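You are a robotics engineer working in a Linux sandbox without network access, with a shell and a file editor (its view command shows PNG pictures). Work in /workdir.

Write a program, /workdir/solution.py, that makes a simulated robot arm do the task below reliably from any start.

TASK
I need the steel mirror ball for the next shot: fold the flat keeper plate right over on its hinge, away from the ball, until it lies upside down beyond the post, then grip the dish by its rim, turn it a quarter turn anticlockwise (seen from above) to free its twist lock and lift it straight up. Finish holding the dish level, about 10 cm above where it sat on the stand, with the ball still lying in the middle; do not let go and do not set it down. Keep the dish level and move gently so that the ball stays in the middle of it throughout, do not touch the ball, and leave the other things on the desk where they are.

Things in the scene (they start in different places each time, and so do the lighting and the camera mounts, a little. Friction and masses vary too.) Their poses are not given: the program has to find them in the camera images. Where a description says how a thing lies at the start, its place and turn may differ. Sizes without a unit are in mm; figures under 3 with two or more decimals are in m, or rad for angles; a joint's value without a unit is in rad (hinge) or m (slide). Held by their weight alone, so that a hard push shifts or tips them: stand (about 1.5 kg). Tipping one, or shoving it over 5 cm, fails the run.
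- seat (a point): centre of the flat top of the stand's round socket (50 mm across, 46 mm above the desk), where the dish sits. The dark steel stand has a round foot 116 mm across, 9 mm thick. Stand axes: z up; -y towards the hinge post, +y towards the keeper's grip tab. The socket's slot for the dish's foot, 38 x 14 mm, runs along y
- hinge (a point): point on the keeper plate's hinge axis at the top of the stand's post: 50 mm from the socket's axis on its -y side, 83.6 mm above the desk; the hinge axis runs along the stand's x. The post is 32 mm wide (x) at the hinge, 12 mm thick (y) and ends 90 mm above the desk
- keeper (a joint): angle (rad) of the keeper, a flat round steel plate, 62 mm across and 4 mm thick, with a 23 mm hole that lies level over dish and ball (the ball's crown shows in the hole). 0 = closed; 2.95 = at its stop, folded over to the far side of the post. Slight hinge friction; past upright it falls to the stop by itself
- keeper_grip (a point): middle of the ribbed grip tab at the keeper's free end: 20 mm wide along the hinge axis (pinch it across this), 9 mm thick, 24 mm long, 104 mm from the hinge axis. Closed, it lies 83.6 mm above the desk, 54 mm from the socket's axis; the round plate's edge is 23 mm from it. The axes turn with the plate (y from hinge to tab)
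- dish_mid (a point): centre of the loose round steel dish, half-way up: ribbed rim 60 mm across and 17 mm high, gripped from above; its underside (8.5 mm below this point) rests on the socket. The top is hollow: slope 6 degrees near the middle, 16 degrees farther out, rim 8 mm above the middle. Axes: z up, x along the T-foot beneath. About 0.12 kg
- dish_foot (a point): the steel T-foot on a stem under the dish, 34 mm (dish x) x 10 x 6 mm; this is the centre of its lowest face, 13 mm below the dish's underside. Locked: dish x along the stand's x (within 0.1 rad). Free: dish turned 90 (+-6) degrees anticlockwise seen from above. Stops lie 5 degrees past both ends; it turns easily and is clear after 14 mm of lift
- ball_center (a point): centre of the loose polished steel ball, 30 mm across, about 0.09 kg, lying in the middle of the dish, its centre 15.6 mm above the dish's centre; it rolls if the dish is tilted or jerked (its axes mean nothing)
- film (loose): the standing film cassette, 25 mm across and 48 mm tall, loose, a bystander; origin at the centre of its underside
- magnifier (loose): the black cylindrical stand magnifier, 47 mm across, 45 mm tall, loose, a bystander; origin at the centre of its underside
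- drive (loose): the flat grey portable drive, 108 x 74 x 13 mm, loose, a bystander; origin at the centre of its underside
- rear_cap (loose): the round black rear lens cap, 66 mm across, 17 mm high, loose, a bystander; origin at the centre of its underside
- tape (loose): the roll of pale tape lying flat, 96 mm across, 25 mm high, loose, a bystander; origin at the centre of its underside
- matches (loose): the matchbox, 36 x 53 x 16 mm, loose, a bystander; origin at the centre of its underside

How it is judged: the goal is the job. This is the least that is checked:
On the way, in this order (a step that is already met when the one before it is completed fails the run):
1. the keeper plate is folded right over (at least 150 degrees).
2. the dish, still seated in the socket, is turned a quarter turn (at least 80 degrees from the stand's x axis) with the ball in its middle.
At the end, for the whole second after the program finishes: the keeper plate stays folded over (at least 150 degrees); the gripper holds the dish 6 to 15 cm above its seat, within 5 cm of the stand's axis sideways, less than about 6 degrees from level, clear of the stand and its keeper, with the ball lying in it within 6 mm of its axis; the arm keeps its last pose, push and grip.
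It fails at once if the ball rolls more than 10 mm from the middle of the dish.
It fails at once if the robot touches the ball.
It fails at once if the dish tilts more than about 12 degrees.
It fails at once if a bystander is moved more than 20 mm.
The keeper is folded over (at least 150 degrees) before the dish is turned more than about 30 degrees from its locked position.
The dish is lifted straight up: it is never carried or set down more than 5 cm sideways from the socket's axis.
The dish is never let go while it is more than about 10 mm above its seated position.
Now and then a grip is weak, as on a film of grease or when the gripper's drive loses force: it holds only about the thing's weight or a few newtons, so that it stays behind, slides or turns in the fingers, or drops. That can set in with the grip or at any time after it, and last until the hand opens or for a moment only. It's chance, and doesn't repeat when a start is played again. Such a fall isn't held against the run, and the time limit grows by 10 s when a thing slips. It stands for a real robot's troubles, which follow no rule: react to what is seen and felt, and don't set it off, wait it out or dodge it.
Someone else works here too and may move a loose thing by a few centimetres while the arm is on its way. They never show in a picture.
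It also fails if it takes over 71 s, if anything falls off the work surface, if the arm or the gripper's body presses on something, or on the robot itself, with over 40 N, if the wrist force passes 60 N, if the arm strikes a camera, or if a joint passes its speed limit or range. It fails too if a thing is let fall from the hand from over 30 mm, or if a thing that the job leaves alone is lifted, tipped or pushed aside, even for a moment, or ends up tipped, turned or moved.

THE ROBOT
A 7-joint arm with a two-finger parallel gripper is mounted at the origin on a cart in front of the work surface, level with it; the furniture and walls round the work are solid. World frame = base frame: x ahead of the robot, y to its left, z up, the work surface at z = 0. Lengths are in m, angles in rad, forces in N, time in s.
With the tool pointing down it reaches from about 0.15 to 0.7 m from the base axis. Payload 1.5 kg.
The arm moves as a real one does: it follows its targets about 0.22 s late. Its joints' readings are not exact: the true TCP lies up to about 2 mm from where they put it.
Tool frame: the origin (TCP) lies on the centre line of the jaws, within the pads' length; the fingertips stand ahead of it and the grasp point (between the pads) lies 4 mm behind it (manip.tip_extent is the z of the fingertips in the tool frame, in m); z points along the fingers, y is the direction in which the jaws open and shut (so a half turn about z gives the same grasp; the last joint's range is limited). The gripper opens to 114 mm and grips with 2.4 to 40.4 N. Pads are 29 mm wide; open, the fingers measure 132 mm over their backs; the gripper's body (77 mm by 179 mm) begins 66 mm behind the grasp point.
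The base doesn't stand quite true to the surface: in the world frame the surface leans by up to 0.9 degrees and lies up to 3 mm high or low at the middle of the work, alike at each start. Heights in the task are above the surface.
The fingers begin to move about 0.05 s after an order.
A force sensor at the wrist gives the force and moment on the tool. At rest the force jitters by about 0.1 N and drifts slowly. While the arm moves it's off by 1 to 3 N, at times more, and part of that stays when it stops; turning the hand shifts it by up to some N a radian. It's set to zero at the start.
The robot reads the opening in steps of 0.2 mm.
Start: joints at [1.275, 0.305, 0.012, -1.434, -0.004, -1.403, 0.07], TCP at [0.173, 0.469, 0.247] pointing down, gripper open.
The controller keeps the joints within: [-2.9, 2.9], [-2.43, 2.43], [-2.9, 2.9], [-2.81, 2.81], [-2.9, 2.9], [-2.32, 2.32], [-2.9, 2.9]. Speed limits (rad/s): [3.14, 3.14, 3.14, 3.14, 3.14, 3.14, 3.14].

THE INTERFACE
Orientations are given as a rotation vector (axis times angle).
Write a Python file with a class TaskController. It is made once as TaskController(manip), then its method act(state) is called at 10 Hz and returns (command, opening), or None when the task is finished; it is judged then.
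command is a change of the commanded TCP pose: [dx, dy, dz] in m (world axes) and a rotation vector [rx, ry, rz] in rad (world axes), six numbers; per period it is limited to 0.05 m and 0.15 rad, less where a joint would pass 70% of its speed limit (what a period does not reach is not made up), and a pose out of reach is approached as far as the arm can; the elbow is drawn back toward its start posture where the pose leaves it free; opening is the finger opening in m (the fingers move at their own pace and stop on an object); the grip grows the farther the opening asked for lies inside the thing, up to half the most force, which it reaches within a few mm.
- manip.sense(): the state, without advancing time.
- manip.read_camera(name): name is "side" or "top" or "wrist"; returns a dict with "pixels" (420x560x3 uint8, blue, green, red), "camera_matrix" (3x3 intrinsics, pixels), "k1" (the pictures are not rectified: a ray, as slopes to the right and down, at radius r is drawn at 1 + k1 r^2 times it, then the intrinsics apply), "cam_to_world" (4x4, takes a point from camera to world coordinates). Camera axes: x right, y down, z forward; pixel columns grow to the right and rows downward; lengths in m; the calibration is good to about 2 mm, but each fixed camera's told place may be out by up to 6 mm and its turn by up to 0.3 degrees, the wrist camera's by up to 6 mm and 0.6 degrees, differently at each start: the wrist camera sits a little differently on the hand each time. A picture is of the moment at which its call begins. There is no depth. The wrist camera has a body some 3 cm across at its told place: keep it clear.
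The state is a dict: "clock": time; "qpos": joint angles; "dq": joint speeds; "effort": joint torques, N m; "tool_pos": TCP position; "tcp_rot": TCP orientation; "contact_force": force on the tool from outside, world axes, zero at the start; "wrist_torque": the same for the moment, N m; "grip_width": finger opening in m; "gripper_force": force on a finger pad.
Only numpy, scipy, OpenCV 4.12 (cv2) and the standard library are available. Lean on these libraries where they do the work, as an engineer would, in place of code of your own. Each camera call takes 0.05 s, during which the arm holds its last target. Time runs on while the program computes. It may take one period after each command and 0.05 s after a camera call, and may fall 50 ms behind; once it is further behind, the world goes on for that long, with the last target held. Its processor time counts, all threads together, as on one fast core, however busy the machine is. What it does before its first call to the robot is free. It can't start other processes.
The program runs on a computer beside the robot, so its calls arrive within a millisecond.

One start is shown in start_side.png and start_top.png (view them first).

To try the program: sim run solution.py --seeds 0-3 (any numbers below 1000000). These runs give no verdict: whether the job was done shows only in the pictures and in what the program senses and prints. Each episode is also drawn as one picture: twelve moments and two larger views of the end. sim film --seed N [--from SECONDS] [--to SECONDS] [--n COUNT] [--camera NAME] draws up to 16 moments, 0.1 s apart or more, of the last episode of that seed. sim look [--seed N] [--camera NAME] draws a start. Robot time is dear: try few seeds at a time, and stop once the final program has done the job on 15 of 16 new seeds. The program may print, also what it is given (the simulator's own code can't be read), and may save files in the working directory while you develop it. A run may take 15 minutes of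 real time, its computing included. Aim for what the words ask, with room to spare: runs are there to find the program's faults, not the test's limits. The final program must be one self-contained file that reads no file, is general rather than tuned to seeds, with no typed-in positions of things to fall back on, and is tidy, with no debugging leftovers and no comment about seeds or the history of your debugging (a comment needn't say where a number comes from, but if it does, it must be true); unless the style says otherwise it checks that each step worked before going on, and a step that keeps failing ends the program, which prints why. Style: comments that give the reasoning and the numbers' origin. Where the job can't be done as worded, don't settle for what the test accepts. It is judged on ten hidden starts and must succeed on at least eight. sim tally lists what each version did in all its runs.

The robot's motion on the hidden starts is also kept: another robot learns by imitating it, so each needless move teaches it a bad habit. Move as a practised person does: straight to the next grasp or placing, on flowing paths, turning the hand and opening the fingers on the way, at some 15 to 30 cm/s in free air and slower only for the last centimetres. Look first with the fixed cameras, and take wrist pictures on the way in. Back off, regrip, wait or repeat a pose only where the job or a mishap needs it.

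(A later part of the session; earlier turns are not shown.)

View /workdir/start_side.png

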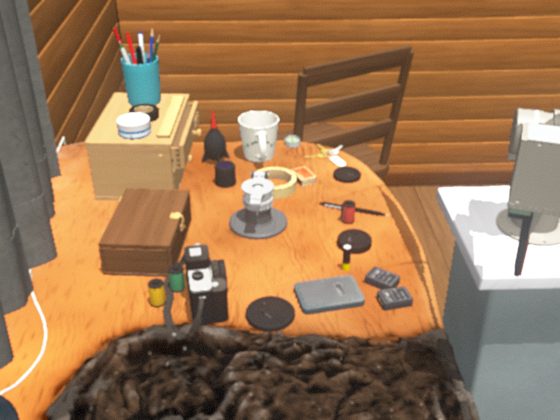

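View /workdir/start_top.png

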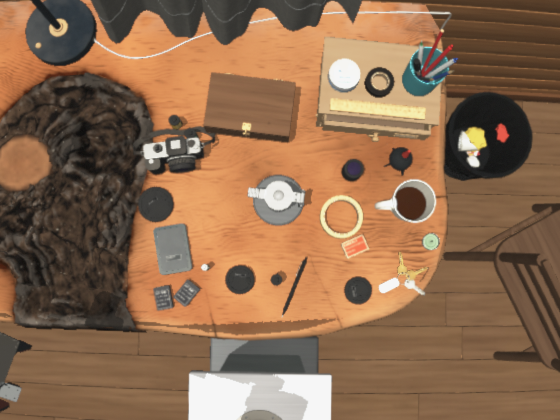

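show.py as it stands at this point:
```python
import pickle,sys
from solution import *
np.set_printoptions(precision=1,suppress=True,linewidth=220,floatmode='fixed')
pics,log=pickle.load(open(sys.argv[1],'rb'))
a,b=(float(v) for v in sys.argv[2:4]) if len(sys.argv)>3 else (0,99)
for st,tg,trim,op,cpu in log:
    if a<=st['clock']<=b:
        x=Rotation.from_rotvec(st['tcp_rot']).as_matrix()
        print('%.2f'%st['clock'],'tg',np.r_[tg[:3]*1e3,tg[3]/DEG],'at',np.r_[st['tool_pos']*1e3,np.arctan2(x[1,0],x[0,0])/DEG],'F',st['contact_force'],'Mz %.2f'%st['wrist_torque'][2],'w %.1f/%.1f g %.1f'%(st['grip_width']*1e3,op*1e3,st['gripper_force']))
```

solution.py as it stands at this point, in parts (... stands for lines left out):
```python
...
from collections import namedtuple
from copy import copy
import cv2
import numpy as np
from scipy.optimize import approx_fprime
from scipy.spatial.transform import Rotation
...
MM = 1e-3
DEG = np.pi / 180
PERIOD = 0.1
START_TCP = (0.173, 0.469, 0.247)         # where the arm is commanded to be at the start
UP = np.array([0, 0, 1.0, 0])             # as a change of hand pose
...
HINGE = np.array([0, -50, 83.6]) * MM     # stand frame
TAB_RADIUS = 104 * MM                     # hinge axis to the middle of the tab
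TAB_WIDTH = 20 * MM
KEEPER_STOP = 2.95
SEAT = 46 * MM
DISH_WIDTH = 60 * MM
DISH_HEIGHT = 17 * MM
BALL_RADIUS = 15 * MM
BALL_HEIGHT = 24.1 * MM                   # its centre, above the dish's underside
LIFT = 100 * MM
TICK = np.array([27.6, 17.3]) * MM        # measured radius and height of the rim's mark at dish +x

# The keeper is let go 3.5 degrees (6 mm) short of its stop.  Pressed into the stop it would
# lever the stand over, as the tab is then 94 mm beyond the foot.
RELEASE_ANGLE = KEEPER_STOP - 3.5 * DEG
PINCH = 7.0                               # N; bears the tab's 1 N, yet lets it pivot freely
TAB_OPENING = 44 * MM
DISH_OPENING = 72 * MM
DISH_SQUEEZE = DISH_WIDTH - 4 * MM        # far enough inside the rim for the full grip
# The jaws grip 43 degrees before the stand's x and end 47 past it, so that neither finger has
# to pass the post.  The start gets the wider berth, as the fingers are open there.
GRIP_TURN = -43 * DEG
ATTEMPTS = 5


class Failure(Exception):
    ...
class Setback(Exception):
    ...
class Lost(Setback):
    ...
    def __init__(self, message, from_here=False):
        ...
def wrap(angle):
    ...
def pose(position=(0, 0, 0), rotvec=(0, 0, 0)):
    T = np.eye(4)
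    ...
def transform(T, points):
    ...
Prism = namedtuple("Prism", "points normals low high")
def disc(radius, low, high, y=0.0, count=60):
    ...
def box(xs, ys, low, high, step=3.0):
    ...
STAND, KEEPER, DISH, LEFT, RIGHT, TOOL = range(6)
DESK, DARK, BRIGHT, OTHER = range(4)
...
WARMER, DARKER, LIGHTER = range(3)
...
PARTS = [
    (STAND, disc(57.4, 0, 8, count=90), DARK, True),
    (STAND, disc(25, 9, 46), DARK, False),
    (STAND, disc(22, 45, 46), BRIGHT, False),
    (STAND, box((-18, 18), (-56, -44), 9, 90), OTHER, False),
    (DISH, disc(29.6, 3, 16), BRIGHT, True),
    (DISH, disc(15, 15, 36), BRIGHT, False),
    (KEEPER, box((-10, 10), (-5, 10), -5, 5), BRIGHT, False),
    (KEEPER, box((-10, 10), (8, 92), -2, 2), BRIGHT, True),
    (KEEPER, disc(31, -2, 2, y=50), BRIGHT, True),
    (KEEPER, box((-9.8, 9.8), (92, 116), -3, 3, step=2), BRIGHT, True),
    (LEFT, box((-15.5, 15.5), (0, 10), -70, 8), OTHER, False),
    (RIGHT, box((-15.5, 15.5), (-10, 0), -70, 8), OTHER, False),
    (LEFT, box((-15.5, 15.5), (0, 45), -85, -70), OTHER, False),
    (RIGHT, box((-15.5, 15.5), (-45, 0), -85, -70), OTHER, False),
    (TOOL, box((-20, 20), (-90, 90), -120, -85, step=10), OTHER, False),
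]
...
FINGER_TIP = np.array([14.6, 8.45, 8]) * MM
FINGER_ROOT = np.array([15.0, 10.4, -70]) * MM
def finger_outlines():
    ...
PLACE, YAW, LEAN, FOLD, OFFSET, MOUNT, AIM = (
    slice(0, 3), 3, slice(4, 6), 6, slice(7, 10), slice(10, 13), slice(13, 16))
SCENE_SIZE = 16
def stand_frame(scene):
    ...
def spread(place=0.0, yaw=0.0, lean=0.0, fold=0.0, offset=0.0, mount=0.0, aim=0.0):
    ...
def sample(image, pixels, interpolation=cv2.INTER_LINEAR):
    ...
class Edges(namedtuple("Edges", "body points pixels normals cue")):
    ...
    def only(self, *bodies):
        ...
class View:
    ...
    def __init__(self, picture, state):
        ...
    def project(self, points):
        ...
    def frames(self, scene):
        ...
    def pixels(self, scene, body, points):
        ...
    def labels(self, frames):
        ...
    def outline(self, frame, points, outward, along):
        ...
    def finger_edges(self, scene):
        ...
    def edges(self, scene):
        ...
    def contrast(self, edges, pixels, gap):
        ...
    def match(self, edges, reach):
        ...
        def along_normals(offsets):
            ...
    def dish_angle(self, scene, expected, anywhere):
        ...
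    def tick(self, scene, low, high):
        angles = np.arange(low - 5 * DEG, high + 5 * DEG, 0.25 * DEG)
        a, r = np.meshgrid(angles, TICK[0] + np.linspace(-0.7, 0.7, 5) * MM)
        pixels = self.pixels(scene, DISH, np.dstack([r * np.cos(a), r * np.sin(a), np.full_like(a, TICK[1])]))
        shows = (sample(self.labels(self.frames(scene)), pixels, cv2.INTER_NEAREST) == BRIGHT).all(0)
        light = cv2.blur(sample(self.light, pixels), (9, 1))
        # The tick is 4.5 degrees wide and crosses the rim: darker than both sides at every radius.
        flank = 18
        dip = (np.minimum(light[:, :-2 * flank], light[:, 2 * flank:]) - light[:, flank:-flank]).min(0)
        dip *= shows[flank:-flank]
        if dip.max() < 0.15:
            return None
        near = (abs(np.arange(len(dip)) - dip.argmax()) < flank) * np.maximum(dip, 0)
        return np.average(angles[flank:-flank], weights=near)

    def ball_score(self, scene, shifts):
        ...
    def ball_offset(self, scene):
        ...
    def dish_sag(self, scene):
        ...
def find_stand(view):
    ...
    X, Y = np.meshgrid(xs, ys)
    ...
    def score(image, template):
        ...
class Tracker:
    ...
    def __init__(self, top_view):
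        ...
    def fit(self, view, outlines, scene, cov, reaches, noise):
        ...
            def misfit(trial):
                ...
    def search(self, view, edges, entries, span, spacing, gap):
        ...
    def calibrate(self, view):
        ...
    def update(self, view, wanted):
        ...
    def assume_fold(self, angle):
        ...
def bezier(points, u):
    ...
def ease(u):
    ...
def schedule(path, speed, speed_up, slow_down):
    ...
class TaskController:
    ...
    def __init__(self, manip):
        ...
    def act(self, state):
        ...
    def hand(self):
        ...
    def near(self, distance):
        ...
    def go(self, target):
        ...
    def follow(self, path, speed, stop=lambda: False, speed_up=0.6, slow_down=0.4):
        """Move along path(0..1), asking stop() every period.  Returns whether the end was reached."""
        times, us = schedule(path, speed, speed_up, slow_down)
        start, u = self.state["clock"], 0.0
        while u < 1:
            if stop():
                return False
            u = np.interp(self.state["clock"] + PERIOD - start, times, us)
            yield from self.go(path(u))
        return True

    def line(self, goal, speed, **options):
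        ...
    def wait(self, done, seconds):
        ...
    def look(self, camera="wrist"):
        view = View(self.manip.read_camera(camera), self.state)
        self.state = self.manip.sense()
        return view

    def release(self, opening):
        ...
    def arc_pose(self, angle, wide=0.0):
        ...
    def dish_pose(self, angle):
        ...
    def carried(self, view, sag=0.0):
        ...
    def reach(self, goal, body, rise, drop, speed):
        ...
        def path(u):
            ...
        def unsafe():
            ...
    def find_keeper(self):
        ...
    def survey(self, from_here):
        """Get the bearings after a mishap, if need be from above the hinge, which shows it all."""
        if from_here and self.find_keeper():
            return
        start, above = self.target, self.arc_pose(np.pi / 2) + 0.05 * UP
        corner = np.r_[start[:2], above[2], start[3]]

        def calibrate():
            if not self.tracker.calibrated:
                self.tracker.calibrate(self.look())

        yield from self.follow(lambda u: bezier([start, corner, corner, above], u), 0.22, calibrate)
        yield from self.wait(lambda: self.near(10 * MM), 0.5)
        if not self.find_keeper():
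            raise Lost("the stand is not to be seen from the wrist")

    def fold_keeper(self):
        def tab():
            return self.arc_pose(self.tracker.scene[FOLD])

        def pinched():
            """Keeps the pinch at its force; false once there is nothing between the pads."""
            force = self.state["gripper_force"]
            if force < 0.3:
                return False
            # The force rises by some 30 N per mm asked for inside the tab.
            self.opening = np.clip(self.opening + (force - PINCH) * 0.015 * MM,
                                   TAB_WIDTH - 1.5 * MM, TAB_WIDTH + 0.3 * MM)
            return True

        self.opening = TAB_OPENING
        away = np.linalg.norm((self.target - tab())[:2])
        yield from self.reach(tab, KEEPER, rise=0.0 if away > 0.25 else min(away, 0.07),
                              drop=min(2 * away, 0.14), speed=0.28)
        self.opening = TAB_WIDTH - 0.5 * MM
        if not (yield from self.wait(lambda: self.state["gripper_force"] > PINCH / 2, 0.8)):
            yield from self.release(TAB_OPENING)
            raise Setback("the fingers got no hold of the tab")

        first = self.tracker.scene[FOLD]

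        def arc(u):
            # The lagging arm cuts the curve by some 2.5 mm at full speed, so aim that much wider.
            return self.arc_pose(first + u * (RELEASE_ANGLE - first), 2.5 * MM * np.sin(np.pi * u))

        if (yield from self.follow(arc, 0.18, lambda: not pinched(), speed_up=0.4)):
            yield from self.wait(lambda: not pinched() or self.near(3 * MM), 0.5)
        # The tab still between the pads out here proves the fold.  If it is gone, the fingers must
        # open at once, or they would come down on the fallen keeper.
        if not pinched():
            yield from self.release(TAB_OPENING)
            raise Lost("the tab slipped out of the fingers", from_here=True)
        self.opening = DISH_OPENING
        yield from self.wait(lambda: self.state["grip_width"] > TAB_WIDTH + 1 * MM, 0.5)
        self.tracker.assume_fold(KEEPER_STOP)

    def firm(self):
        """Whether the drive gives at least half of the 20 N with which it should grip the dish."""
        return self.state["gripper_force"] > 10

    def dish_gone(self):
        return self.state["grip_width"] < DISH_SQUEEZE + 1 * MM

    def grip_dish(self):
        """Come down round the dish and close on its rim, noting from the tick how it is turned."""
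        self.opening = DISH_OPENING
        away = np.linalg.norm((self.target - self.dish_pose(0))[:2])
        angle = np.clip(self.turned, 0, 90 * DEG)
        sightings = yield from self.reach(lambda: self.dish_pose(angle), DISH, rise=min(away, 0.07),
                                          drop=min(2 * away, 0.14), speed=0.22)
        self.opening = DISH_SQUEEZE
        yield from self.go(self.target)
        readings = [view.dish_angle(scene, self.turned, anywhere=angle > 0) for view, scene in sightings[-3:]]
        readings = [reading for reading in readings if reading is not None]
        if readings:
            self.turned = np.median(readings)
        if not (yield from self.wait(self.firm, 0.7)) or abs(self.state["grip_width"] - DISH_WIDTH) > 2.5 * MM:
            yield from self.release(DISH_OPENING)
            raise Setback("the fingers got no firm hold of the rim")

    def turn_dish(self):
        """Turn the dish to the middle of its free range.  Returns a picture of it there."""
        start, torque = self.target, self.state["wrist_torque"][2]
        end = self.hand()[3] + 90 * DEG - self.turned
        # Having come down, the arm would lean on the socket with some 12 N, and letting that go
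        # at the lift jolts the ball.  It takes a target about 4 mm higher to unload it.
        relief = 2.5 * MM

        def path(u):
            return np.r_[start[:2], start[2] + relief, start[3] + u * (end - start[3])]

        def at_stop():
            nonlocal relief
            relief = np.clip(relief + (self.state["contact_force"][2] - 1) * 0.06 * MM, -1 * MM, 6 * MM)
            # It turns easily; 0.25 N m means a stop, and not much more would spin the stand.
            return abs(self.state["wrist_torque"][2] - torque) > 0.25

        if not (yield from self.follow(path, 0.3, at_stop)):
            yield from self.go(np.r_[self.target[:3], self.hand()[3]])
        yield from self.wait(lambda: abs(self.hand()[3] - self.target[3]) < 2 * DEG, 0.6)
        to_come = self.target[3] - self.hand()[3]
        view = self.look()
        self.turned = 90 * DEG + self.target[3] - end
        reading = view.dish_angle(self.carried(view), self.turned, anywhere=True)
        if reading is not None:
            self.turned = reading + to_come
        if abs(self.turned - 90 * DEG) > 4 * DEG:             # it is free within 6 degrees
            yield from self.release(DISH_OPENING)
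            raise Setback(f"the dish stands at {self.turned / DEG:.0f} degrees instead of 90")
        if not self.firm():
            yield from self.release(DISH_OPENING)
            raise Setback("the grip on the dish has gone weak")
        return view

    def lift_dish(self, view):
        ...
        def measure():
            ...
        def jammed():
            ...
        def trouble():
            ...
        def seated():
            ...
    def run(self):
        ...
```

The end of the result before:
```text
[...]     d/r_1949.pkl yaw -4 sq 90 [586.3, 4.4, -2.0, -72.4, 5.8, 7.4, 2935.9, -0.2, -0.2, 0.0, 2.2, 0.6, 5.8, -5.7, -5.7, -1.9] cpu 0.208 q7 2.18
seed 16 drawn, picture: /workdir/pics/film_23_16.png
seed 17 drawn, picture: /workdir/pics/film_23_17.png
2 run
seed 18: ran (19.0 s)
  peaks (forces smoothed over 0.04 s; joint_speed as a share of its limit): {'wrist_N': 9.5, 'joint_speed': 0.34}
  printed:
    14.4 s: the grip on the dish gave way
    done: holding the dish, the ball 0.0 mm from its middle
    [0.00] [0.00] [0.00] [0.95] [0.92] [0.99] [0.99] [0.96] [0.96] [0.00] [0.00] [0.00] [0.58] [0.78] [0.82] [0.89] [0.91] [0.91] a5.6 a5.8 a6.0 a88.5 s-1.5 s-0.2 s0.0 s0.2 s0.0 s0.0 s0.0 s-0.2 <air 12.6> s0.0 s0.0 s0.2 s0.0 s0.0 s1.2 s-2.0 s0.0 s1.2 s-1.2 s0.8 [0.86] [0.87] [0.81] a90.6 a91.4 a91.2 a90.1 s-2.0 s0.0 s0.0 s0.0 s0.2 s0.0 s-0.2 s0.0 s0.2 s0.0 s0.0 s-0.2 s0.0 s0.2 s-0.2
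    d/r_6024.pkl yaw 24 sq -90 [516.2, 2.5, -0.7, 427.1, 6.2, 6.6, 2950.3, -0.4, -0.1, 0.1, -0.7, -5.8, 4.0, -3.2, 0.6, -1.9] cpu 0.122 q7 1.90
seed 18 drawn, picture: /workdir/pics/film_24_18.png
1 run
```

```bash
cd /workdir; cat > t5.py <<'E'
import pickle,sys
from solution import *
np.set_printoptions(precision=1,suppress=True,linewidth=220)
ims=[]
for f,ts in (('d/r_1049.pkl',(16.3,17.3,20.0)),('d/r_4804.pkl',(13.6,18.4,22.0)),('d/r_6024.pkl',(8,8.3,8.6))):
    pics,log=pickle.load(open(f,'rb')); row=[]; print([round(p[0]['clock'],1) for p in pics])
    for t in ts:
        i=np.argmin([abs(p[0]['clock']-t) for p in pics[:-1]]);p,q=pics[i],pics[i+1]
        print('%.2f'%p[0]['clock'],q[3]*1e3,{k:round(float(v),2) for k,v in (q[5] or {}).items()})
        v=View(p[1],p[0]); e=v.edges(q[3]); tg,ok=v.match(e,4); im=cv2.resize(p[1]['pixels'],None,fx=3,fy=3,interpolation=cv2.INTER_CUBIC)
        for a,b,o in zip(e.pixels,tg,ok): cv2.circle(im,tuple(np.rint(a*3+1).astype(int)),2,(0,255,0) if o and np.linalg.norm(a-b)<1.5 else (0,0,255),-1)
        row.append(im[560:1200,600:1240])
    ims.append(np.hstack(row))
cv2.imwrite('d/s.png',np.vstack(ims))
E
python3 t5.py
```

View /workdir/d/s.png

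```text
[0.0, 0.8, 1.1, 1.4, 2.8, 3.0, 3.3, 3.5, 3.8, 4.0, 5.9, 6.9, 7.0, 7.2, 7.4, 7.7, 7.9, 8.2, 8.4, 11.8, 12.0, 12.3, 12.5, 12.8, 13.0, 13.3, 13.5, 13.8, 16.4, 16.5, 16.6, 16.8, 17.0, 17.3, 17.5, 19.5, 19.5, 19.7, 19.8, 20.0, 20.1, 20.3, 20.4, 20.6, 20.7, 20.9, 21.0, 21.2, 21.3, 21.5]
16.44 [ 523.8  -35.9   -1.1  268.3    5.5    5.9 2952.     0.1    0.3    0.    -1.4   -4.2    1.    -4.5    4.6    7. ] {0: 1.0, 1: 0.86, 2: 0.93}
17.29 [ 524.7  -36.1   -1.1  255.3    4.9    6.  2953.3    0.2   -0.1    0.    -1.5   -4.1    1.    -3.8    4.7    7.1] {0: 1.0, 1: 0.8, 2: 0.74}
19.99 [ 524.7  -36.1   -1.   255.5    4.6    6.1 2954.4    0.3   -0.4    0.    -1.5   -4.     0.9   -3.5    4.9    7.2] {0: 1.0, 1: 0.82, 2: 0.78}
[0.0, 0.8, 1.1, 1.4, 1.6, 1.9, 2.1, 2.4, 4.0, 4.1, 4.3, 4.5, 4.8, 5.0, 5.3, 5.5, 7.6, 8.5, 8.6, 8.8, 9.0, 9.3, 9.5, 9.8, 10.0, 13.4, 13.6, 13.9, 14.1, 14.4, 14.6, 14.9, 15.1, 15.4, 18.1, 18.4, 20.5, 20.6, 20.8, 21.0, 21.3, 21.5, 21.8, 22.0, 24.3, 24.3, 24.5, 24.6, 24.8, 24.9, 25.1, 25.2, 25.4, 25.5, 25.7, 25.8, 26.0, 26.1, 26.3]
13.63 [ 459.6  -16.6   -0.6 -355.     5.2    6.9 2950.     0.1    1.5    0.     5.8   -1.     4.7    0.6    1.2    4.2] {0: 1.0, 1: 0.71}
18.38 [ 459.2  -16.3   -2.3 -352.2    3.4    7.5 2924.9    0.1    0.5    0.1    5.8   -1.2    4.9   -0.7    1.3    4.6] {0: 1.0, 2: 0.22}
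22.04 [ 459.2  -16.5   -2.8 -348.7    4.5    7.5 2928.     0.5   -2.7    0.1    5.8   -1.1    4.8   -0.1    1.1    4.3] {0: 1.0, 2: 0.72}
[0.0, 0.8, 1.1, 1.4, 2.5, 2.8, 3.0, 3.2, 3.5, 3.8, 7.0, 7.2, 7.5, 7.8, 8.0, 8.2, 8.5, 8.8, 9.0, 11.7, 11.7, 11.8, 12.0, 12.2, 12.3, 12.4, 12.6, 12.8, 12.9, 12.9, 13.1, 13.2, 13.4, 13.6, 13.7, 13.8, 14.0, 14.2, 14.4, 14.7, 14.9, 15.7, 15.7, 15.8, 16.0, 16.1, 16.3, 16.4, 16.6, 16.8, 16.9, 17.1, 17.2, 17.4, 17.5, 17.6]
8.00 [ 515.4    3.6   -1.7  423.8    8.3    5.  2942.3    0.2    0.7    0.    -0.4   -5.6    3.8   -2.3   -1.5   -1.8] {0: 1.0, 1: 0.95, 2: 0.78}
8.25 [ 515.7    3.1   -1.5  423.4    7.4    5.1 2938.8    0.     0.6    0.    -0.4   -5.5    3.7   -1.8   -1.2   -1.6] {0: 1.0, 1: 0.98, 2: 0.82}
8.50 [ 515.8    2.6   -1.5  424.3    6.2    5.1 2940.7    0.     0.3    0.    -0.5   -5.5    3.6   -1.2   -0.7   -1.5] {0: 1.0, 1: 0.97, 2: 0.89}
```

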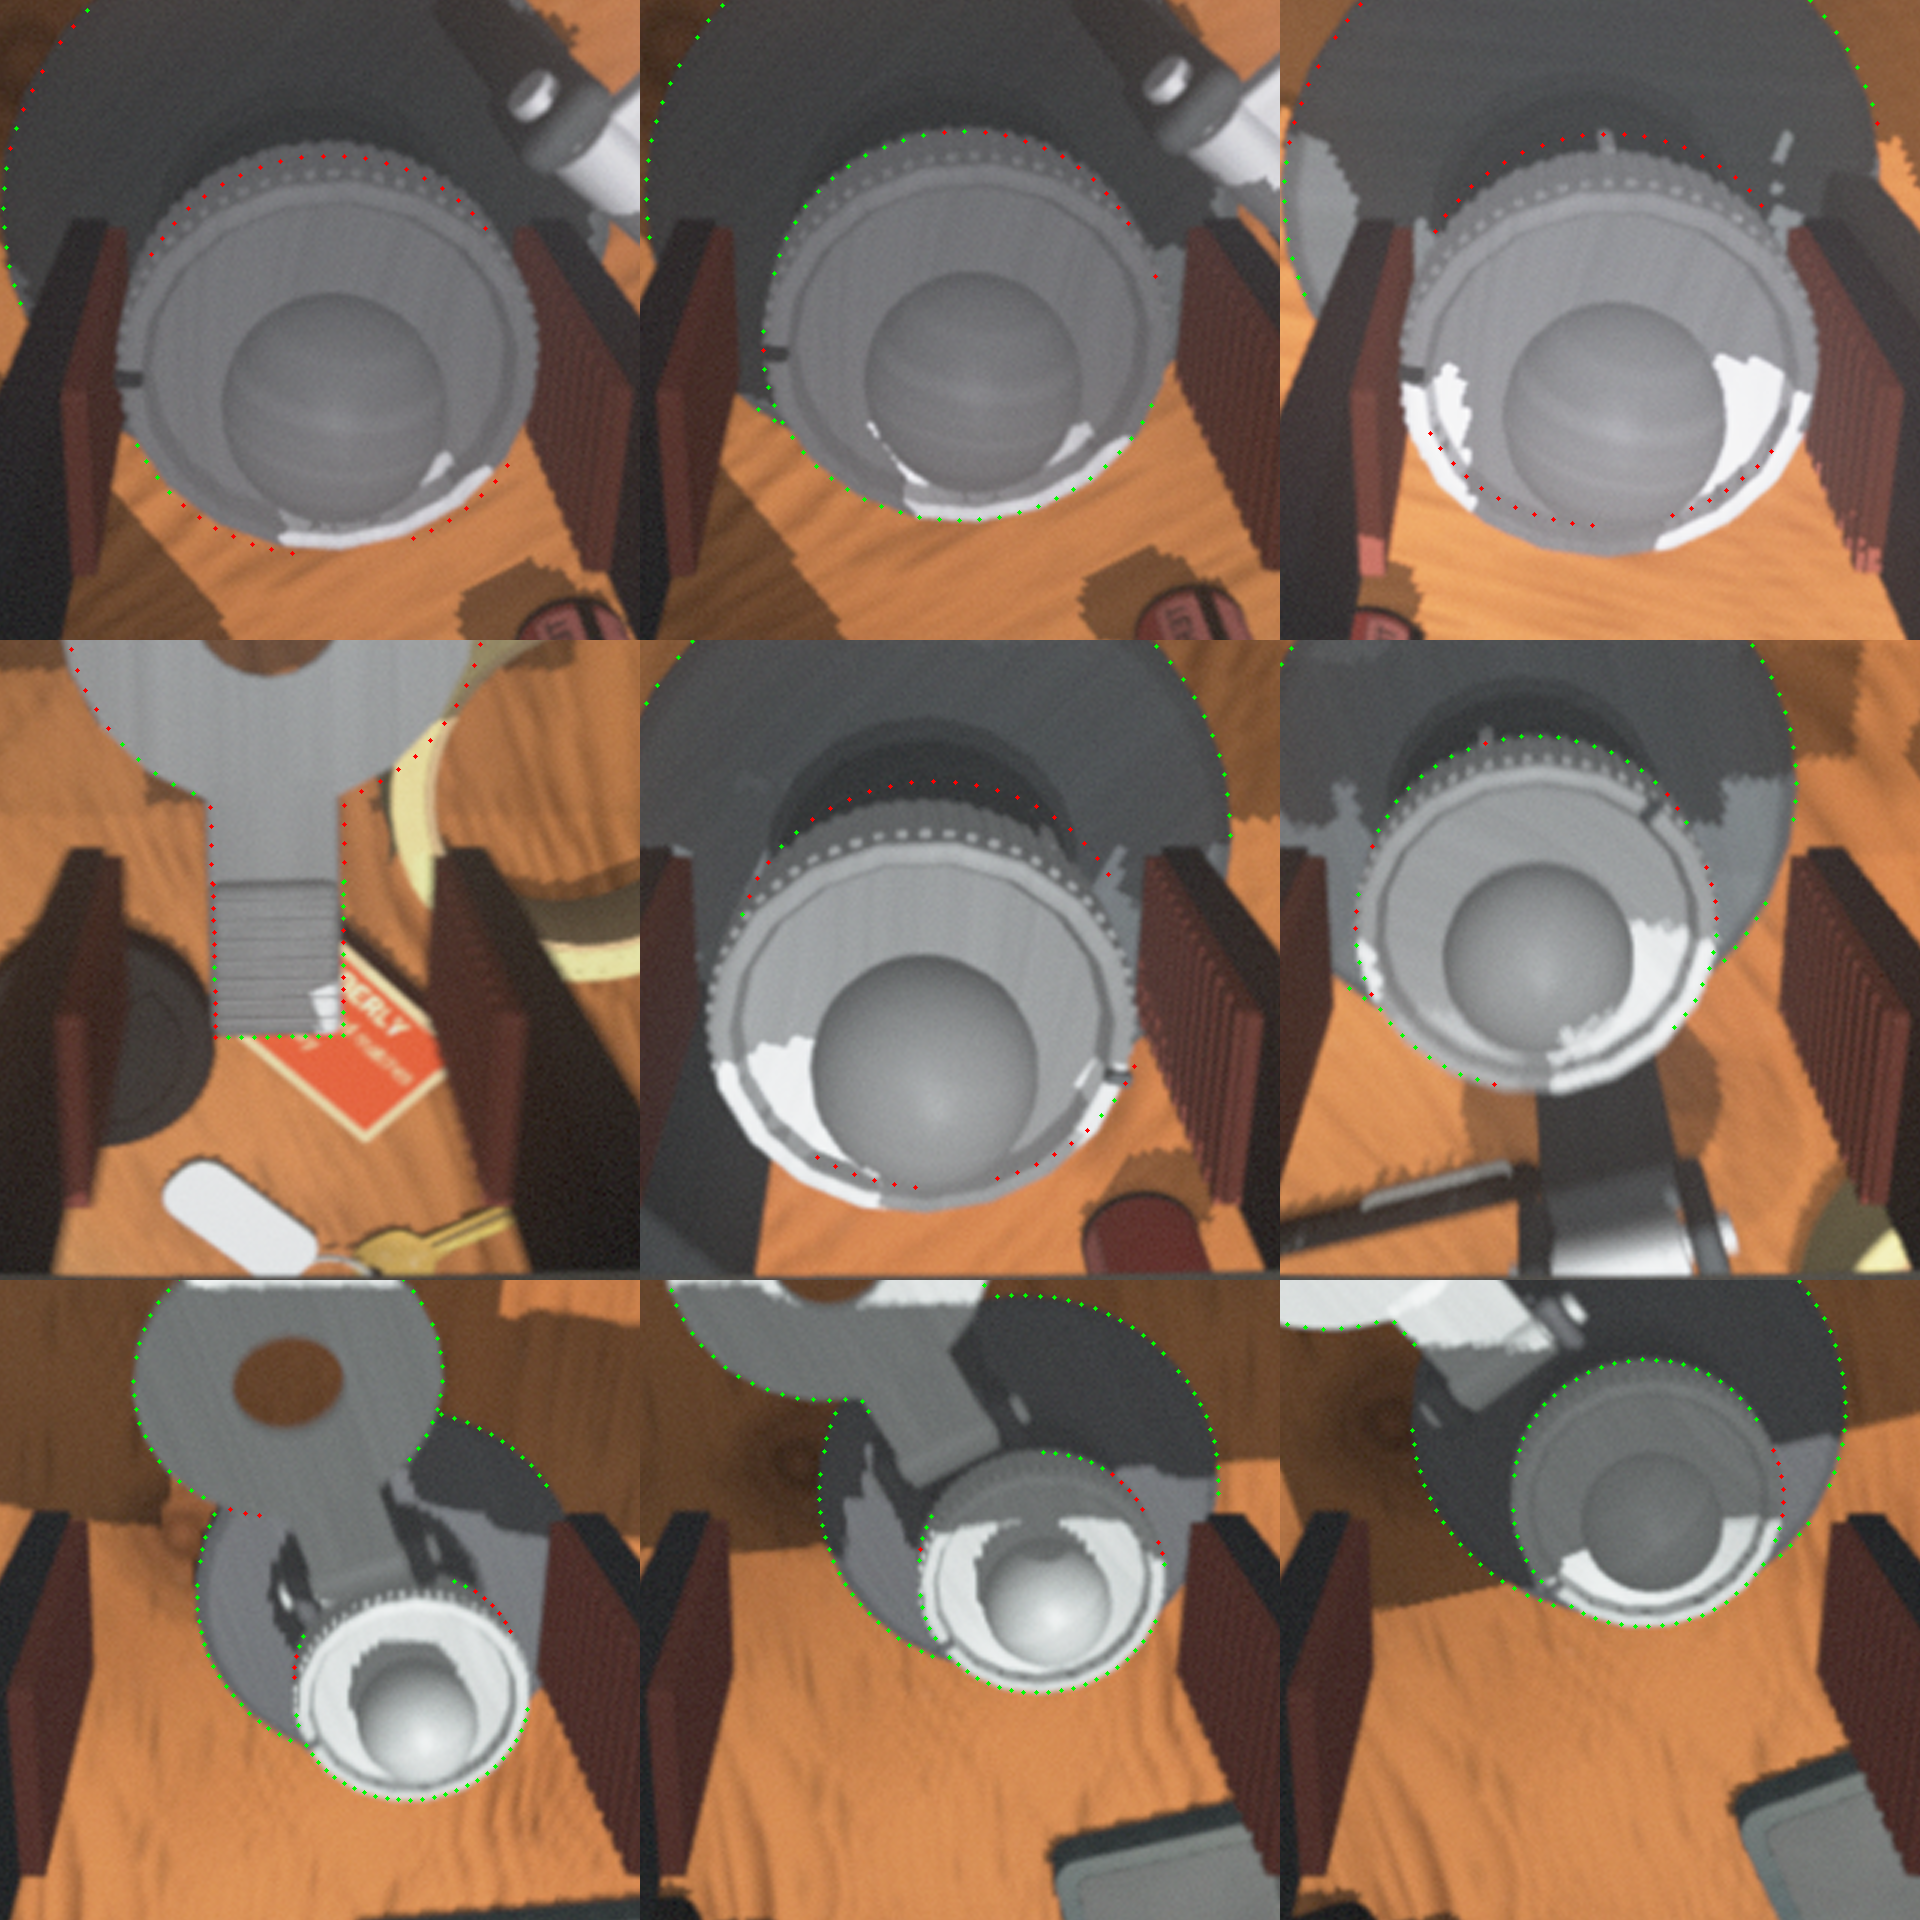

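```bash
cd /workdir; python3 - <<'E'
import pickle
from solution import *
ims=[]
for f,ts in (('d/r_1049.pkl',(5.9,6.9)),('d/r_4804.pkl',(7.6,8.5)),('d/r_9019.pkl',(6.9,7.9))):
    pics,log=pickle.load(open(f,'rb'))
    ims.append(np.vstack([pics[np.argmin([abs(p[0]['clock']-t) for p in pics])][1]['pixels'] for t in ts]))
cv2.imwrite('d/s.png',np.hstack(ims))
E
python3 show.py d/r_1049.pkl 5.2 7|cut -c1-130; python3 show.py d/r_6024.pkl 12.4 15.8|cut -c1-130
```

View /workdir/d/s.png

```text
5.20 tg [516.8  -2.8 141.4 -75.4] at [511.6  14.4  96.3 -75.5] F [ 1.8  0.5 -1.9] Mz 0.14 w 20.0/19.8 g 8.1
5.30 tg [519.8 -14.2 155.0 -75.4] at [512.6  11.0 109.2 -75.5] F [ 0.7  0.8 -3.0] Mz 0.13 w 20.0/19.8 g 7.7
5.40 tg [523.3 -27.7 166.3 -75.4] at [514.2   5.1 123.3 -75.6] F [ 1.2  0.3 -2.3] Mz 0.14 w 20.0/19.8 g 7.5
5.50 tg [527.3 -42.8 175.1 -75.4] at [516.5  -3.4 137.5 -75.7] F [ 0.3  1.2 -2.1] Mz 0.13 w 20.0/19.8 g 7.1
5.60 tg [527.3 -42.8 175.1 -75.4] at [518.8 -14.6 150.8 -76.3] F [ 1.0  0.3 -0.6] Mz 0.01 w 21.7/44.0 g 0.0
5.70 tg [527.3 -42.8 175.1 -75.4] at [521.4 -28.0 162.2 -76.4] F [-0.4 -0.1  0.5] Mz 0.02 w 25.2/44.0 g 0.0
5.80 tg [527.3 -42.8 175.1 -75.4] at [524.9 -40.3 169.2 -76.5] F [ 0.3 -1.8  0.4] Mz -0.01 w 35.2/44.0 g 0.0
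5.90 tg [527.3 -42.8 178.2 -75.4] at [525.8 -41.5 172.0 -76.2] F [ 0.1  0.6 -0.6] Mz 0.01 w 42.7/44.0 g 0.0
6.23 tg [527.9 -45.1 218.4 -75.4] at [527.2 -42.3 174.4 -75.7] F [ 0.4  0.3 -0.3] Mz 0.00 w 44.1/44.0 g 0.0
6.33 tg [530.7 -56.2 230.1 -75.4] at [526.9 -41.7 176.6 -75.6] F [-0.9  0.3 -1.9] Mz 0.00 w 44.1/44.0 g 0.0
6.43 tg [534.1 -69.0 231.7 -75.4] at [526.7 -41.1 191.2 -75.3] F [0.3 0.5 0.5] Mz -0.00 w 44.1/44.0 g 0.0
6.53 tg [536.4 -78.0 231.9 -75.4] at [528.9 -45.8 209.5 -75.3] F [1.2 1.6 0.5] Mz -0.02 w 44.1/44.0 g 0.0
6.63 tg [537.7 -82.8 231.9 -75.4] at [531.2 -54.7 221.4 -75.4] F [ 0.6  0.8 -0.6] Mz 0.04 w 44.1/44.0 g 0.0
6.73 tg [538.1 -84.5 231.9 -75.4] at [533.5 -65.0 229.1 -75.5] F [-0.1  0.8  0.2] Mz -0.00 w 44.1/44.0 g 0.0
6.83 tg [538.1 -84.5 231.9 -75.4] at [535.3 -74.6 232.2 -75.7] F [-0.3  0.5 -1.2] Mz 0.01 w 44.1/44.0 g 0.0
6.93 tg [537.6 -82.7 244.8 -75.4] at [536.1 -82.1 232.5 -76.0] F [-0.3 -0.3 -0.2] Mz 0.00 w 44.1/44.0 g 0.0
12.45 tg [515.8   1.9 109.5 -24.4] at [514.2   1.3  68.9 -24.6] F [ 0.1  0.5 -2.4] Mz -0.01 w 59.4/56.0 g 20.2
12.60 tg [515.8   1.9 128.0 -24.4] at [515.5   1.7  82.3 -24.7] F [ 0.1  0.4 -3.1] Mz -0.02 w 59.4/56.0 g 20.2
12.75 tg [515.8   1.9 128.0 -24.4] at [516.6   1.9  98.9 -24.7] F [ 0.6  0.2 -3.0] Mz -0.01 w 59.4/56.0 g 20.2
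12.90 tg [515.8   1.9 121.2 -24.4] at [516.0   1.8 116.4 -24.7] F [ 1.1 -0.8 -1.9] Mz -0.01 w 59.4/56.0 g 20.2
13.10 tg [515.8   1.9 101.8 -24.4] at [515.9   1.9 125.1 -24.7] F [ 0.3  0.4 -1.8] Mz -0.01 w 59.4/56.0 g 20.2
13.25 tg [515.8   1.9  79.3 -24.4] at [516.3   1.9 125.0 -24.7] F [-0.3  0.1 -1.4] Mz -0.01 w 59.4/56.0 g 20.2
13.40 tg [515.8   1.9  59.2 -24.4] at [519.7   2.3 113.9 -24.7] F [ 1.3  1.1 -1.2] Mz -0.01 w 59.4/56.0 g 20.2
13.55 tg [515.8   1.9  47.7 -24.4] at [516.3   2.2  93.1 -24.7] F [ 0.2 -0.1 -2.0] Mz -0.00 w 59.4/56.0 g 20.2
13.70 tg [515.8   1.9  45.0 -24.4] at [516.6   2.4  72.7 -24.7] F [ 0.1 -0.0 -2.2] Mz -0.01 w 59.4/56.0 g 20.2
13.85 tg [515.8   1.9  45.0 -24.4] at [517.0   2.3  56.9 -24.7] F [ 0.3  0.0 -2.8] Mz -0.01 w 59.4/56.0 g 20.2
14.00 tg [515.8   1.9  45.0 -24.4] at [516.6   2.0  48.8 -24.7] F [ 0.7  0.0 -2.7] Mz -0.02 w 59.4/56.0 g 20.2
14.15 tg [515.8   1.9  45.6 -24.4] at [516.1   1.8  46.0 -24.7] F [ 0.4 -0.3 -2.2] Mz -0.02 w 59.4/72.0 g 20.2
14.30 tg [515.8   1.9  45.6 -24.4] at [516.0   1.8  45.3 -24.7] F [0.7 0.0 0.4] Mz -0.02 w 61.8/72.0 g 0.0
14.40 tg [515.8   2.0  45.4 -22.9] at [516.2   1.8  45.3 -24.7] F [ 0.6 -0.2  0.3] Mz 0.00 w 70.1/72.0 g 0.0
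14.55 tg [515.9   2.0  45.2 -21.0] at [515.8   1.9  45.1 -24.6] F [ 0.6 -0.1  0.3] Mz -0.04 w 71.9/72.0 g 0.0
14.65 tg [516.0   2.0  45.3 -19.1] at [515.7   1.9  44.9 -24.0] F [0.3 0.4 0.0] Mz -0.03 w 72.1/72.0 g 0.0
14.80 tg [516.0   2.0  45.3 -18.6] at [515.7   1.9  44.8 -22.4] F [0.1 0.3 0.2] Mz 0.02 w 72.1/72.0 g 0.0
14.90 tg [516.1   2.0  45.5 -18.5] at [515.9   2.1  44.8 -21.1] F [ 0.5 -0.2 -0.3] Mz -0.01 w 72.1/72.0 g 0.0
15.05 tg [516.1   2.0  45.5 -18.5] at [516.1   2.3  44.7 -19.7] F [ 0.4 -0.3  0.3] Mz 0.01 w 72.1/56.0 g 0.0
15.15 tg [516.1   2.0  45.5 -18.5] at [516.1   2.3  44.7 -19.2] F [ 0.5  0.1 -0.0] Mz -0.01 w 69.6/56.0 g 0.0
15.25 tg [516.1   2.0  45.5 -18.5] at [516.1   2.2  44.6 -18.9] F [ 0.2 -0.4  0.2] Mz -0.01 w 60.0/56.0 g 0.5
15.35 tg [516.1   2.0  48.0 -19.2] at [516.0   2.2  44.6 -18.9] F [0.5 0.4 1.2] Mz -0.03 w 59.4/56.0 g 20.2
15.45 tg [516.1   2.0  47.9 -20.0] at [516.1   2.2  44.6 -18.9] F [0.6 0.6 0.2] Mz -0.02 w 59.4/56.0 g 20.2
15.55 tg [516.1   2.0  47.7 -20.1] at [515.9   1.8  44.8 -19.1] F [ 0.6  0.3 -2.5] Mz -0.00 w 59.4/56.0 g 20.2
15.65 tg [516.1   2.0  49.4 -20.1] at [515.6   1.7  45.5 -19.6] F [ 0.3  0.3 -2.7] Mz -0.01 w 59.4/56.0 g 20.2
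```

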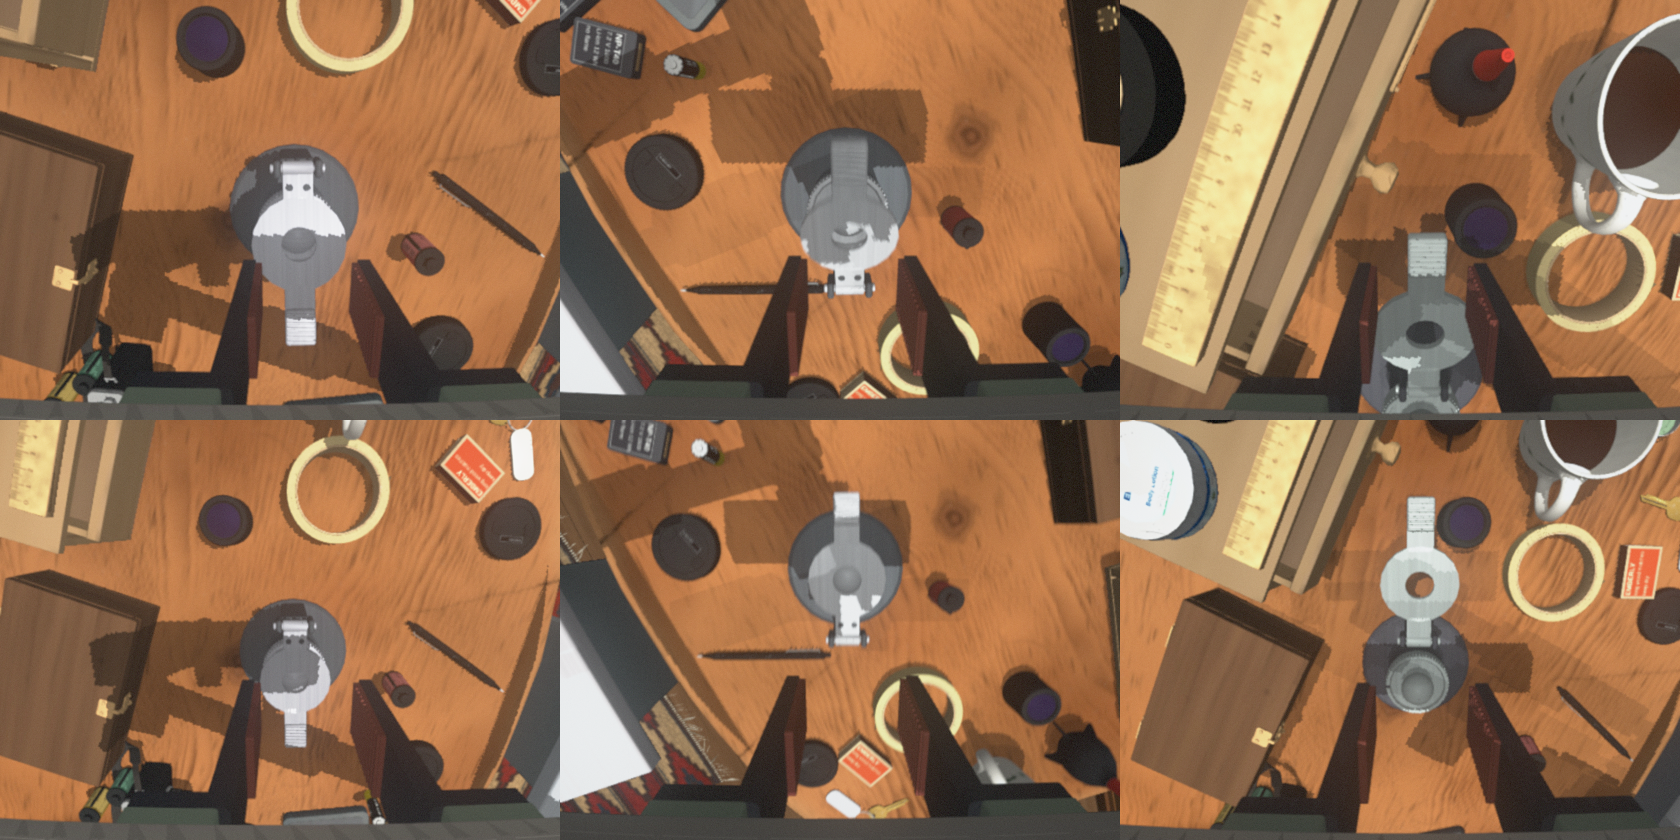

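```bash
cd /workdir; python3 - <<'E'
import pickle,cv2,numpy as np
d=pickle.load(open('d/start0.pkl','rb'))
def ray(c,uv):
    r=cv2.undistortPoints(np.array([[uv]],float),c['camera_matrix'],np.array([c['k1'],0,0,0]))[0,0]; T=c['cam_to_world']; return T[:3,3],T[:3,:3]@np.r_[r,1]
for n,a,b in (('chest top front-left',(325,107),(182,142)),('chest top front-right',(445,113),(206,98)),('jar top',(350,66),(145,119)),('cup rim',(433,58),(156,62)),('mug rim',(423,188),(270,125)),('blower tip',(412,146),(226,117))):
    (p,u),(q,v)=ray(d['top'],a),ray(d['side'],b); t=np.linalg.lstsq(np.c_[u,-v],q-p,rcond=None)[0]; print(n,(p+t[0]*u).round(3),(q+t[1]*v).round(3))
s=open('solution.py').read()
def rep(a,b,n=1):
    global s
    assert s.count(a)==n,(a,s.count(a))
    s=s.replace(a,b)
rep('''        shows = (sample(self.labels(self.frames(scene)), pixels, cv2.INTER_NEAREST) == BRIGHT).all(0)
''','')
rep("        dip *= shows[flank:-flank]\n","")
rep('''        start, u = self.state["clock"], 0.0
''','''        self.state = self.manip.sense()
        start, u = self.state["clock"], 0.0
''')
rep('''        if from_here and self.find_keeper():
            return
''','''        if from_here:
            yield from self.wait(lambda: False, 0.4)      # the keeper takes over 0.5 s to fall
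            if self.find_keeper():
                return
''')
rep("yield from self.release(DISH_OPENING)\n","yield from self.release_dish()\n",4)
rep('''        self.opening = DISH_OPENING
        yield from self.go(np.r_[seat[:2], self.hand()[2], seat[3]])
''','''        self.opening = REGRIP_OPENING
        yield from self.go(np.r_[seat[:2], self.hand()[2], seat[3]])
''')
rep("DISH_OPENING = 72 * MM\n","DISH_OPENING = 72 * MM\nREGRIP_OPENING = 68 * MM                  # less, as a finger may then stand next to the post\n")
rep('''    def grip_dish(self):''','''    def release_dish(self):
        yield from self.release(REGRIP_OPENING)
        self.tracker.cov = self.tracker.cov + spread(offset=(2 * MM, 2 * MM, 0))      # its play in the slot

    def grip_dish(self):''')
a=s.index("        self.opening = DISH_OPENING\n        away");b=s.index("        if not (yield from self.wait(self.firm")
s=s[:a]+'''        away = np.linalg.norm((self.target - self.dish_pose(0))[:2])
        self.opening = DISH_OPENING if away > 0.02 else REGRIP_OPENING
        angle = np.clip(self.turned, 0, 90 * DEG)
        sightings = yield from self.reach(lambda: self.dish_pose(angle), DISH, rise=min(away, 0.07),
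                                          drop=min(2 * away, 0.14), speed=0.22)
        readings = [view.dish_angle(scene, self.turned, anywhere=angle > 0) for view, scene in sightings[-3:]]
        readings = [reading for reading in readings if reading is not None]
        if readings:
            self.turned = np.median(readings)
        if angle - self.turned > 12 * DEG:    # turning on from here would take a finger to the post
            raise Setback("the dish is turned less than expected")
        self.opening = DISH_SQUEEZE
'''+s[b:]
open('solution.py','w').write(s)
E
python3 mk.py early,noturn; sim run dev.py --seeds 14-15; python3 mk.py; sim run dev.py --seeds 20-25
```

```text
chest top front-left [ 0.703 -0.115  0.147] [ 0.705 -0.115  0.147]
chest top front-right [ 0.691 -0.371  0.14 ] [ 0.682 -0.372  0.138]
jar top [ 0.784 -0.168  0.171] [ 0.785 -0.167  0.171]
cup rim [ 0.781 -0.326  0.236] [ 0.783 -0.326  0.236]
mug rim [ 0.536 -0.329  0.094] [ 0.532 -0.329  0.093]
blower tip [ 0.624 -0.302  0.121] [ 0.631 -0.302  0.122]
seed 14: ran (22.53 s, 0.08 s of it while the program computed)
  peaks (forces smoothed over 0.04 s; joint_speed as a share of its limit): {'wrist_N': 8.11, 'joint_speed': 0.35}
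  printed:
    5.9 s: the tab slipped out of the fingers
    15.8 s: the dish stands at 40 degrees instead of 90
    done: holding the dish, the ball 0.5 mm from its middle
    [0.00] [0.00] [0.00] [0.00] [0.94] [1.00] [1.00] [0.99] [0.98] <early 5.5> [0.97] [0.00] [0.98] [0.98] [0.95] [0.99] [0.94] [0.97] [0.00] [0.00] [0.00] [0.00] [0.93] [0.91] [0.89] [0.88] [0.93] a4.9 a5.0 a5.1 <noturn 14.5> a38.3 [1.00] [1.00] [1.00] [0.98] [0.97] [0.94] [0.94] a41.2 a41.0 a40.9 a87.3 s-1.8 s0.0 s0.0 s0.0 s0.2 s-0.2 s-0.2 s0.2 s-0.2 s0.2 s0.0 s-0.2 s0.2 s0.0 s0.0
    d/r_1049.pkl yaw 15 sq -90 [524.9, -35.6, -1.0, 261.2, 6.6, 6.5, 2950.8, 1.2, -0.9, 0.1, -1.5, -4.4, 1.4, -6.0, 4.8, 6.0] cpu 0.448 q7 2.01
seed 15: ran (22.11 s, 0.06 s of it while the program computed)
  peaks (forces smoothed over 0.04 s; joint_speed as a share of its limit): {'wrist_N': 6.39, 'joint_speed': 0.37}
  printed:
    4.9 s: the tab slipped out of the fingers
    15.1 s: the dish stands at 28 degrees instead of 90
    done: holding the dish, the ball 1.1 mm from its middle
    [0.00] [0.00] [0.00] [0.00] [0.00] [0.98] [0.79] [0.76] [0.94] <early 4.4> [0.74] [0.00] [0.86] [0.82] [0.60] [0.79] [0.87] [0.75] [0.67] [0.00] [0.00] [0.86] [0.84] [0.80] [0.94] [0.69] [0.69] [0.72] a? a-1.0 a-1.2 <noturn 13.6> a27.3 [0.56] [0.67] [0.72] [0.74] [0.69] [0.77] [0.89] [0.87] a34.0 a34.4 a34.6 a89.0 s-1.2 s0.0 s0.0 s0.2 s0.0 s0.0 s-0.2 s-0.2 s0.8 s-0.5 s0.2 s0.0 s0.0 s-0.2 s0.0
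    d/r_4804.pkl yaw -21 sq 90 [459.0, -16.4, -0.6, -361.2, 11.1, 4.3, 2920.7, 0.5, -1.7, 0.1, 6.0, -1.3, 5.0, -1.0, -0.3, 4.7] cpu 0.412 q7 1.92
seed 14 drawn, picture: /workdir/pics/film_26_14.png
seed 15 drawn, picture: /workdir/pics/film_26_15.png
2 run
seed 20: ran (15.5 s)
  peaks (forces smoothed over 0.04 s; joint_speed as a share of its limit): {'wrist_N': 9.39, 'joint_speed': 0.34}
  printed:
    done: holding the dish, the ball 0.7 mm from its middle
    [0.00] [0.00] [0.00] [0.78] [0.98] [1.00] [0.99] [1.00] [0.99] [0.00] [0.00] [0.00] [0.00] [1.00] [1.00] [0.98] [1.00] [0.98] a-0.7 a-0.7 a-0.7 a87.9 s-0.2 s0.0 s0.2 s0.0 s-0.5 s0.2 s0.0 s-0.2 s0.2 s-0.2 s0.2 s0.2 s-0.5 s0.2 s0.0
    d/r_1550.pkl yaw 12 sq -90 [555.6, -76.4, -1.1, 212.7, 6.6, 8.4, 2951.9, -0.1, 0.1, 0.0, -0.3, -0.6, 2.7, 4.2, 4.4, 5.6] cpu 0.141 q7 1.98
seed 21: ran (15.3 s)
  peaks (forces smoothed over 0.04 s; joint_speed as a share of its limit): {'wrist_N': 9.21, 'joint_speed': 0.34}
  printed:
    done: holding the dish, the ball 0.0 mm from its middle
    [0.00] [0.00] [0.00] [0.95] [1.00] [0.98] [0.99] [0.96] [0.99] [0.00] [0.00] [0.00] [0.00] [0.76] [0.88] [0.89] [0.93] [0.95] a-2.2 a-2.3 a-2.4 a87.6 s-0.2 s0.0 s-0.5 s0.8 s0.0 s-0.2 s-0.2 s0.2 s-0.2 s-0.8 s0.0 s0.0 s0.0 s0.2 s-0.2
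    d/r_4191.pkl yaw 16 sq -90 [535.2, -9.8, -1.3, 283.3, 9.8, 12.8, 2941.2, -0.0, 0.5, 0.0, 1.0, -0.1, 2.6, -4.0, -3.7, 8.0] cpu 0.156 q7 2.02
seed 22: ran (14.35 s)
  peaks (forces smoothed over 0.04 s; joint_speed as a share of its limit): {'wrist_N': 8.4, 'joint_speed': 0.34}
  printed:
    done: holding the dish, the ball 1.6 mm from its middle
    [0.00] [0.00] [0.00] [0.70] [0.68] [0.87] [0.90] [0.89] [0.00] [0.00] [0.92] [1.00] [1.00] [0.94] [0.71] [0.85] [0.85] a0.8 a0.8 a0.8 a88.9 s-1.0 s0.5 s-0.5 s-0.2 s1.2 s-1.0 s0.0 s-0.2 s0.2 s0.0 s0.0 s0.0 s0.0 s0.0 s0.0
    d/r_7578.pkl yaw -15 sq 90 [594.3, 50.3, -1.1, -264.7, 9.1, 6.5, 2941.3, -0.1, 0.2, 0.0, 1.1, -3.7, -1.7, -7.5, -6.2, 12.2] cpu 0.135 q7 1.89
seed 23: ran (14.35 s)
  peaks (forces smoothed over 0.04 s; joint_speed as a share of its limit): {'wrist_N': 8.25, 'joint_speed': 0.34}
  printed:
    done: holding the dish, the ball 0.0 mm from its middle
    [0.00] [0.00] [0.00] [0.88] [0.00] [0.95] [0.90] [0.89] [0.00] [0.70] [0.75] [0.98] [1.00] [1.00] [1.00] [1.00] [0.98] a-2.0 a-2.0 a-2.2 a89.2 s-1.0 s0.5 s-0.2 s0.0 s0.0 s0.0 s0.0 s0.0 s0.0 s0.0 s0.5 s-0.5 s0.5 s-0.2 s0.0
    d/r_8442.pkl yaw 11 sq 90 [591.8, 10.6, -1.1, 185.0, 3.1, 6.3, 2949.4, 0.1, 0.2, 0.0, 0.9, -3.4, 5.2, 0.2, -5.6, 3.7] cpu 0.144 q7 2.45
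seed 24: ran (14.6 s, 0.05 s of it while the program computed)
  peaks (forces smoothed over 0.04 s; joint_speed as a share of its limit): {'wrist_N': 8.1, 'joint_speed': 0.34}
  printed:
    done: holding the dish, the ball 0.0 mm from its middle
    [0.00] [0.00] [0.00] [0.00] [0.00] [0.59] [0.78] [0.86] [0.00] [0.00] [0.00] [1.00] [1.00] [1.00] [0.88] [0.79] [0.92] a-2.3 a-2.2 a-2.3 a88.1 s-0.8 s0.0 s0.0 s0.0 s0.0 s0.0 s0.0 s0.0 s0.0 s0.0 s0.0 s0.0 s0.0 s0.0 s0.0
    d/r_3478.pkl yaw 2 sq 90 [567.6, -79.0, -1.7, 31.0, 18.5, 7.9, 2931.5, -0.2, 0.5, -0.0, 5.2, 3.0, 0.1, -7.7, 0.1, 7.7] cpu 0.215 q7 2.46
seed 25: ran (14.6 s, 0.05 s of it while the program computed)
  peaks (forces smoothed over 0.04 s; joint_speed as a share of its limit): {'wrist_N': 8.61, 'joint_speed': 0.34}
  printed:
    done: holding the dish, the ball 0.7 mm from its middle
    [0.00] [0.00] [0.00] [0.59] [0.56] [0.63] [0.93] [0.90] [0.81] [0.81] [0.73] [0.67] [1.00] [0.92] [0.93] [0.96] [0.98] a3.4 a4.0 a3.8 a88.7 s-1.2 s0.0 s0.0 s0.2 s-0.2 s0.2 s0.0 s-0.2 s0.0 s0.2 s-0.2 s0.2 s0.0 s0.0 s0.0
    d/r_6912.pkl yaw -5 sq 90 [563.6, -31.7, -1.8, -85.7, 13.1, 7.2, 2928.3, 0.0, 0.6, 0.0, 4.1, -5.3, 1.6, -12.4, 2.8, 8.9] cpu 0.203 q7 2.16
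seed 20 drawn, picture: /workdir/pics/film_32_20.png
seed 21 drawn, picture: /workdir/pics/film_32_21.png
seed 22 drawn, picture: /workdir/pics/film_32_22.png
seed 23 drawn, picture: /workdir/pics/film_32_23.png
seed 24 drawn, picture: /workdir/pics/film_32_24.png
seed 25 drawn, picture: /workdir/pics/film_32_25.png
6 run
```

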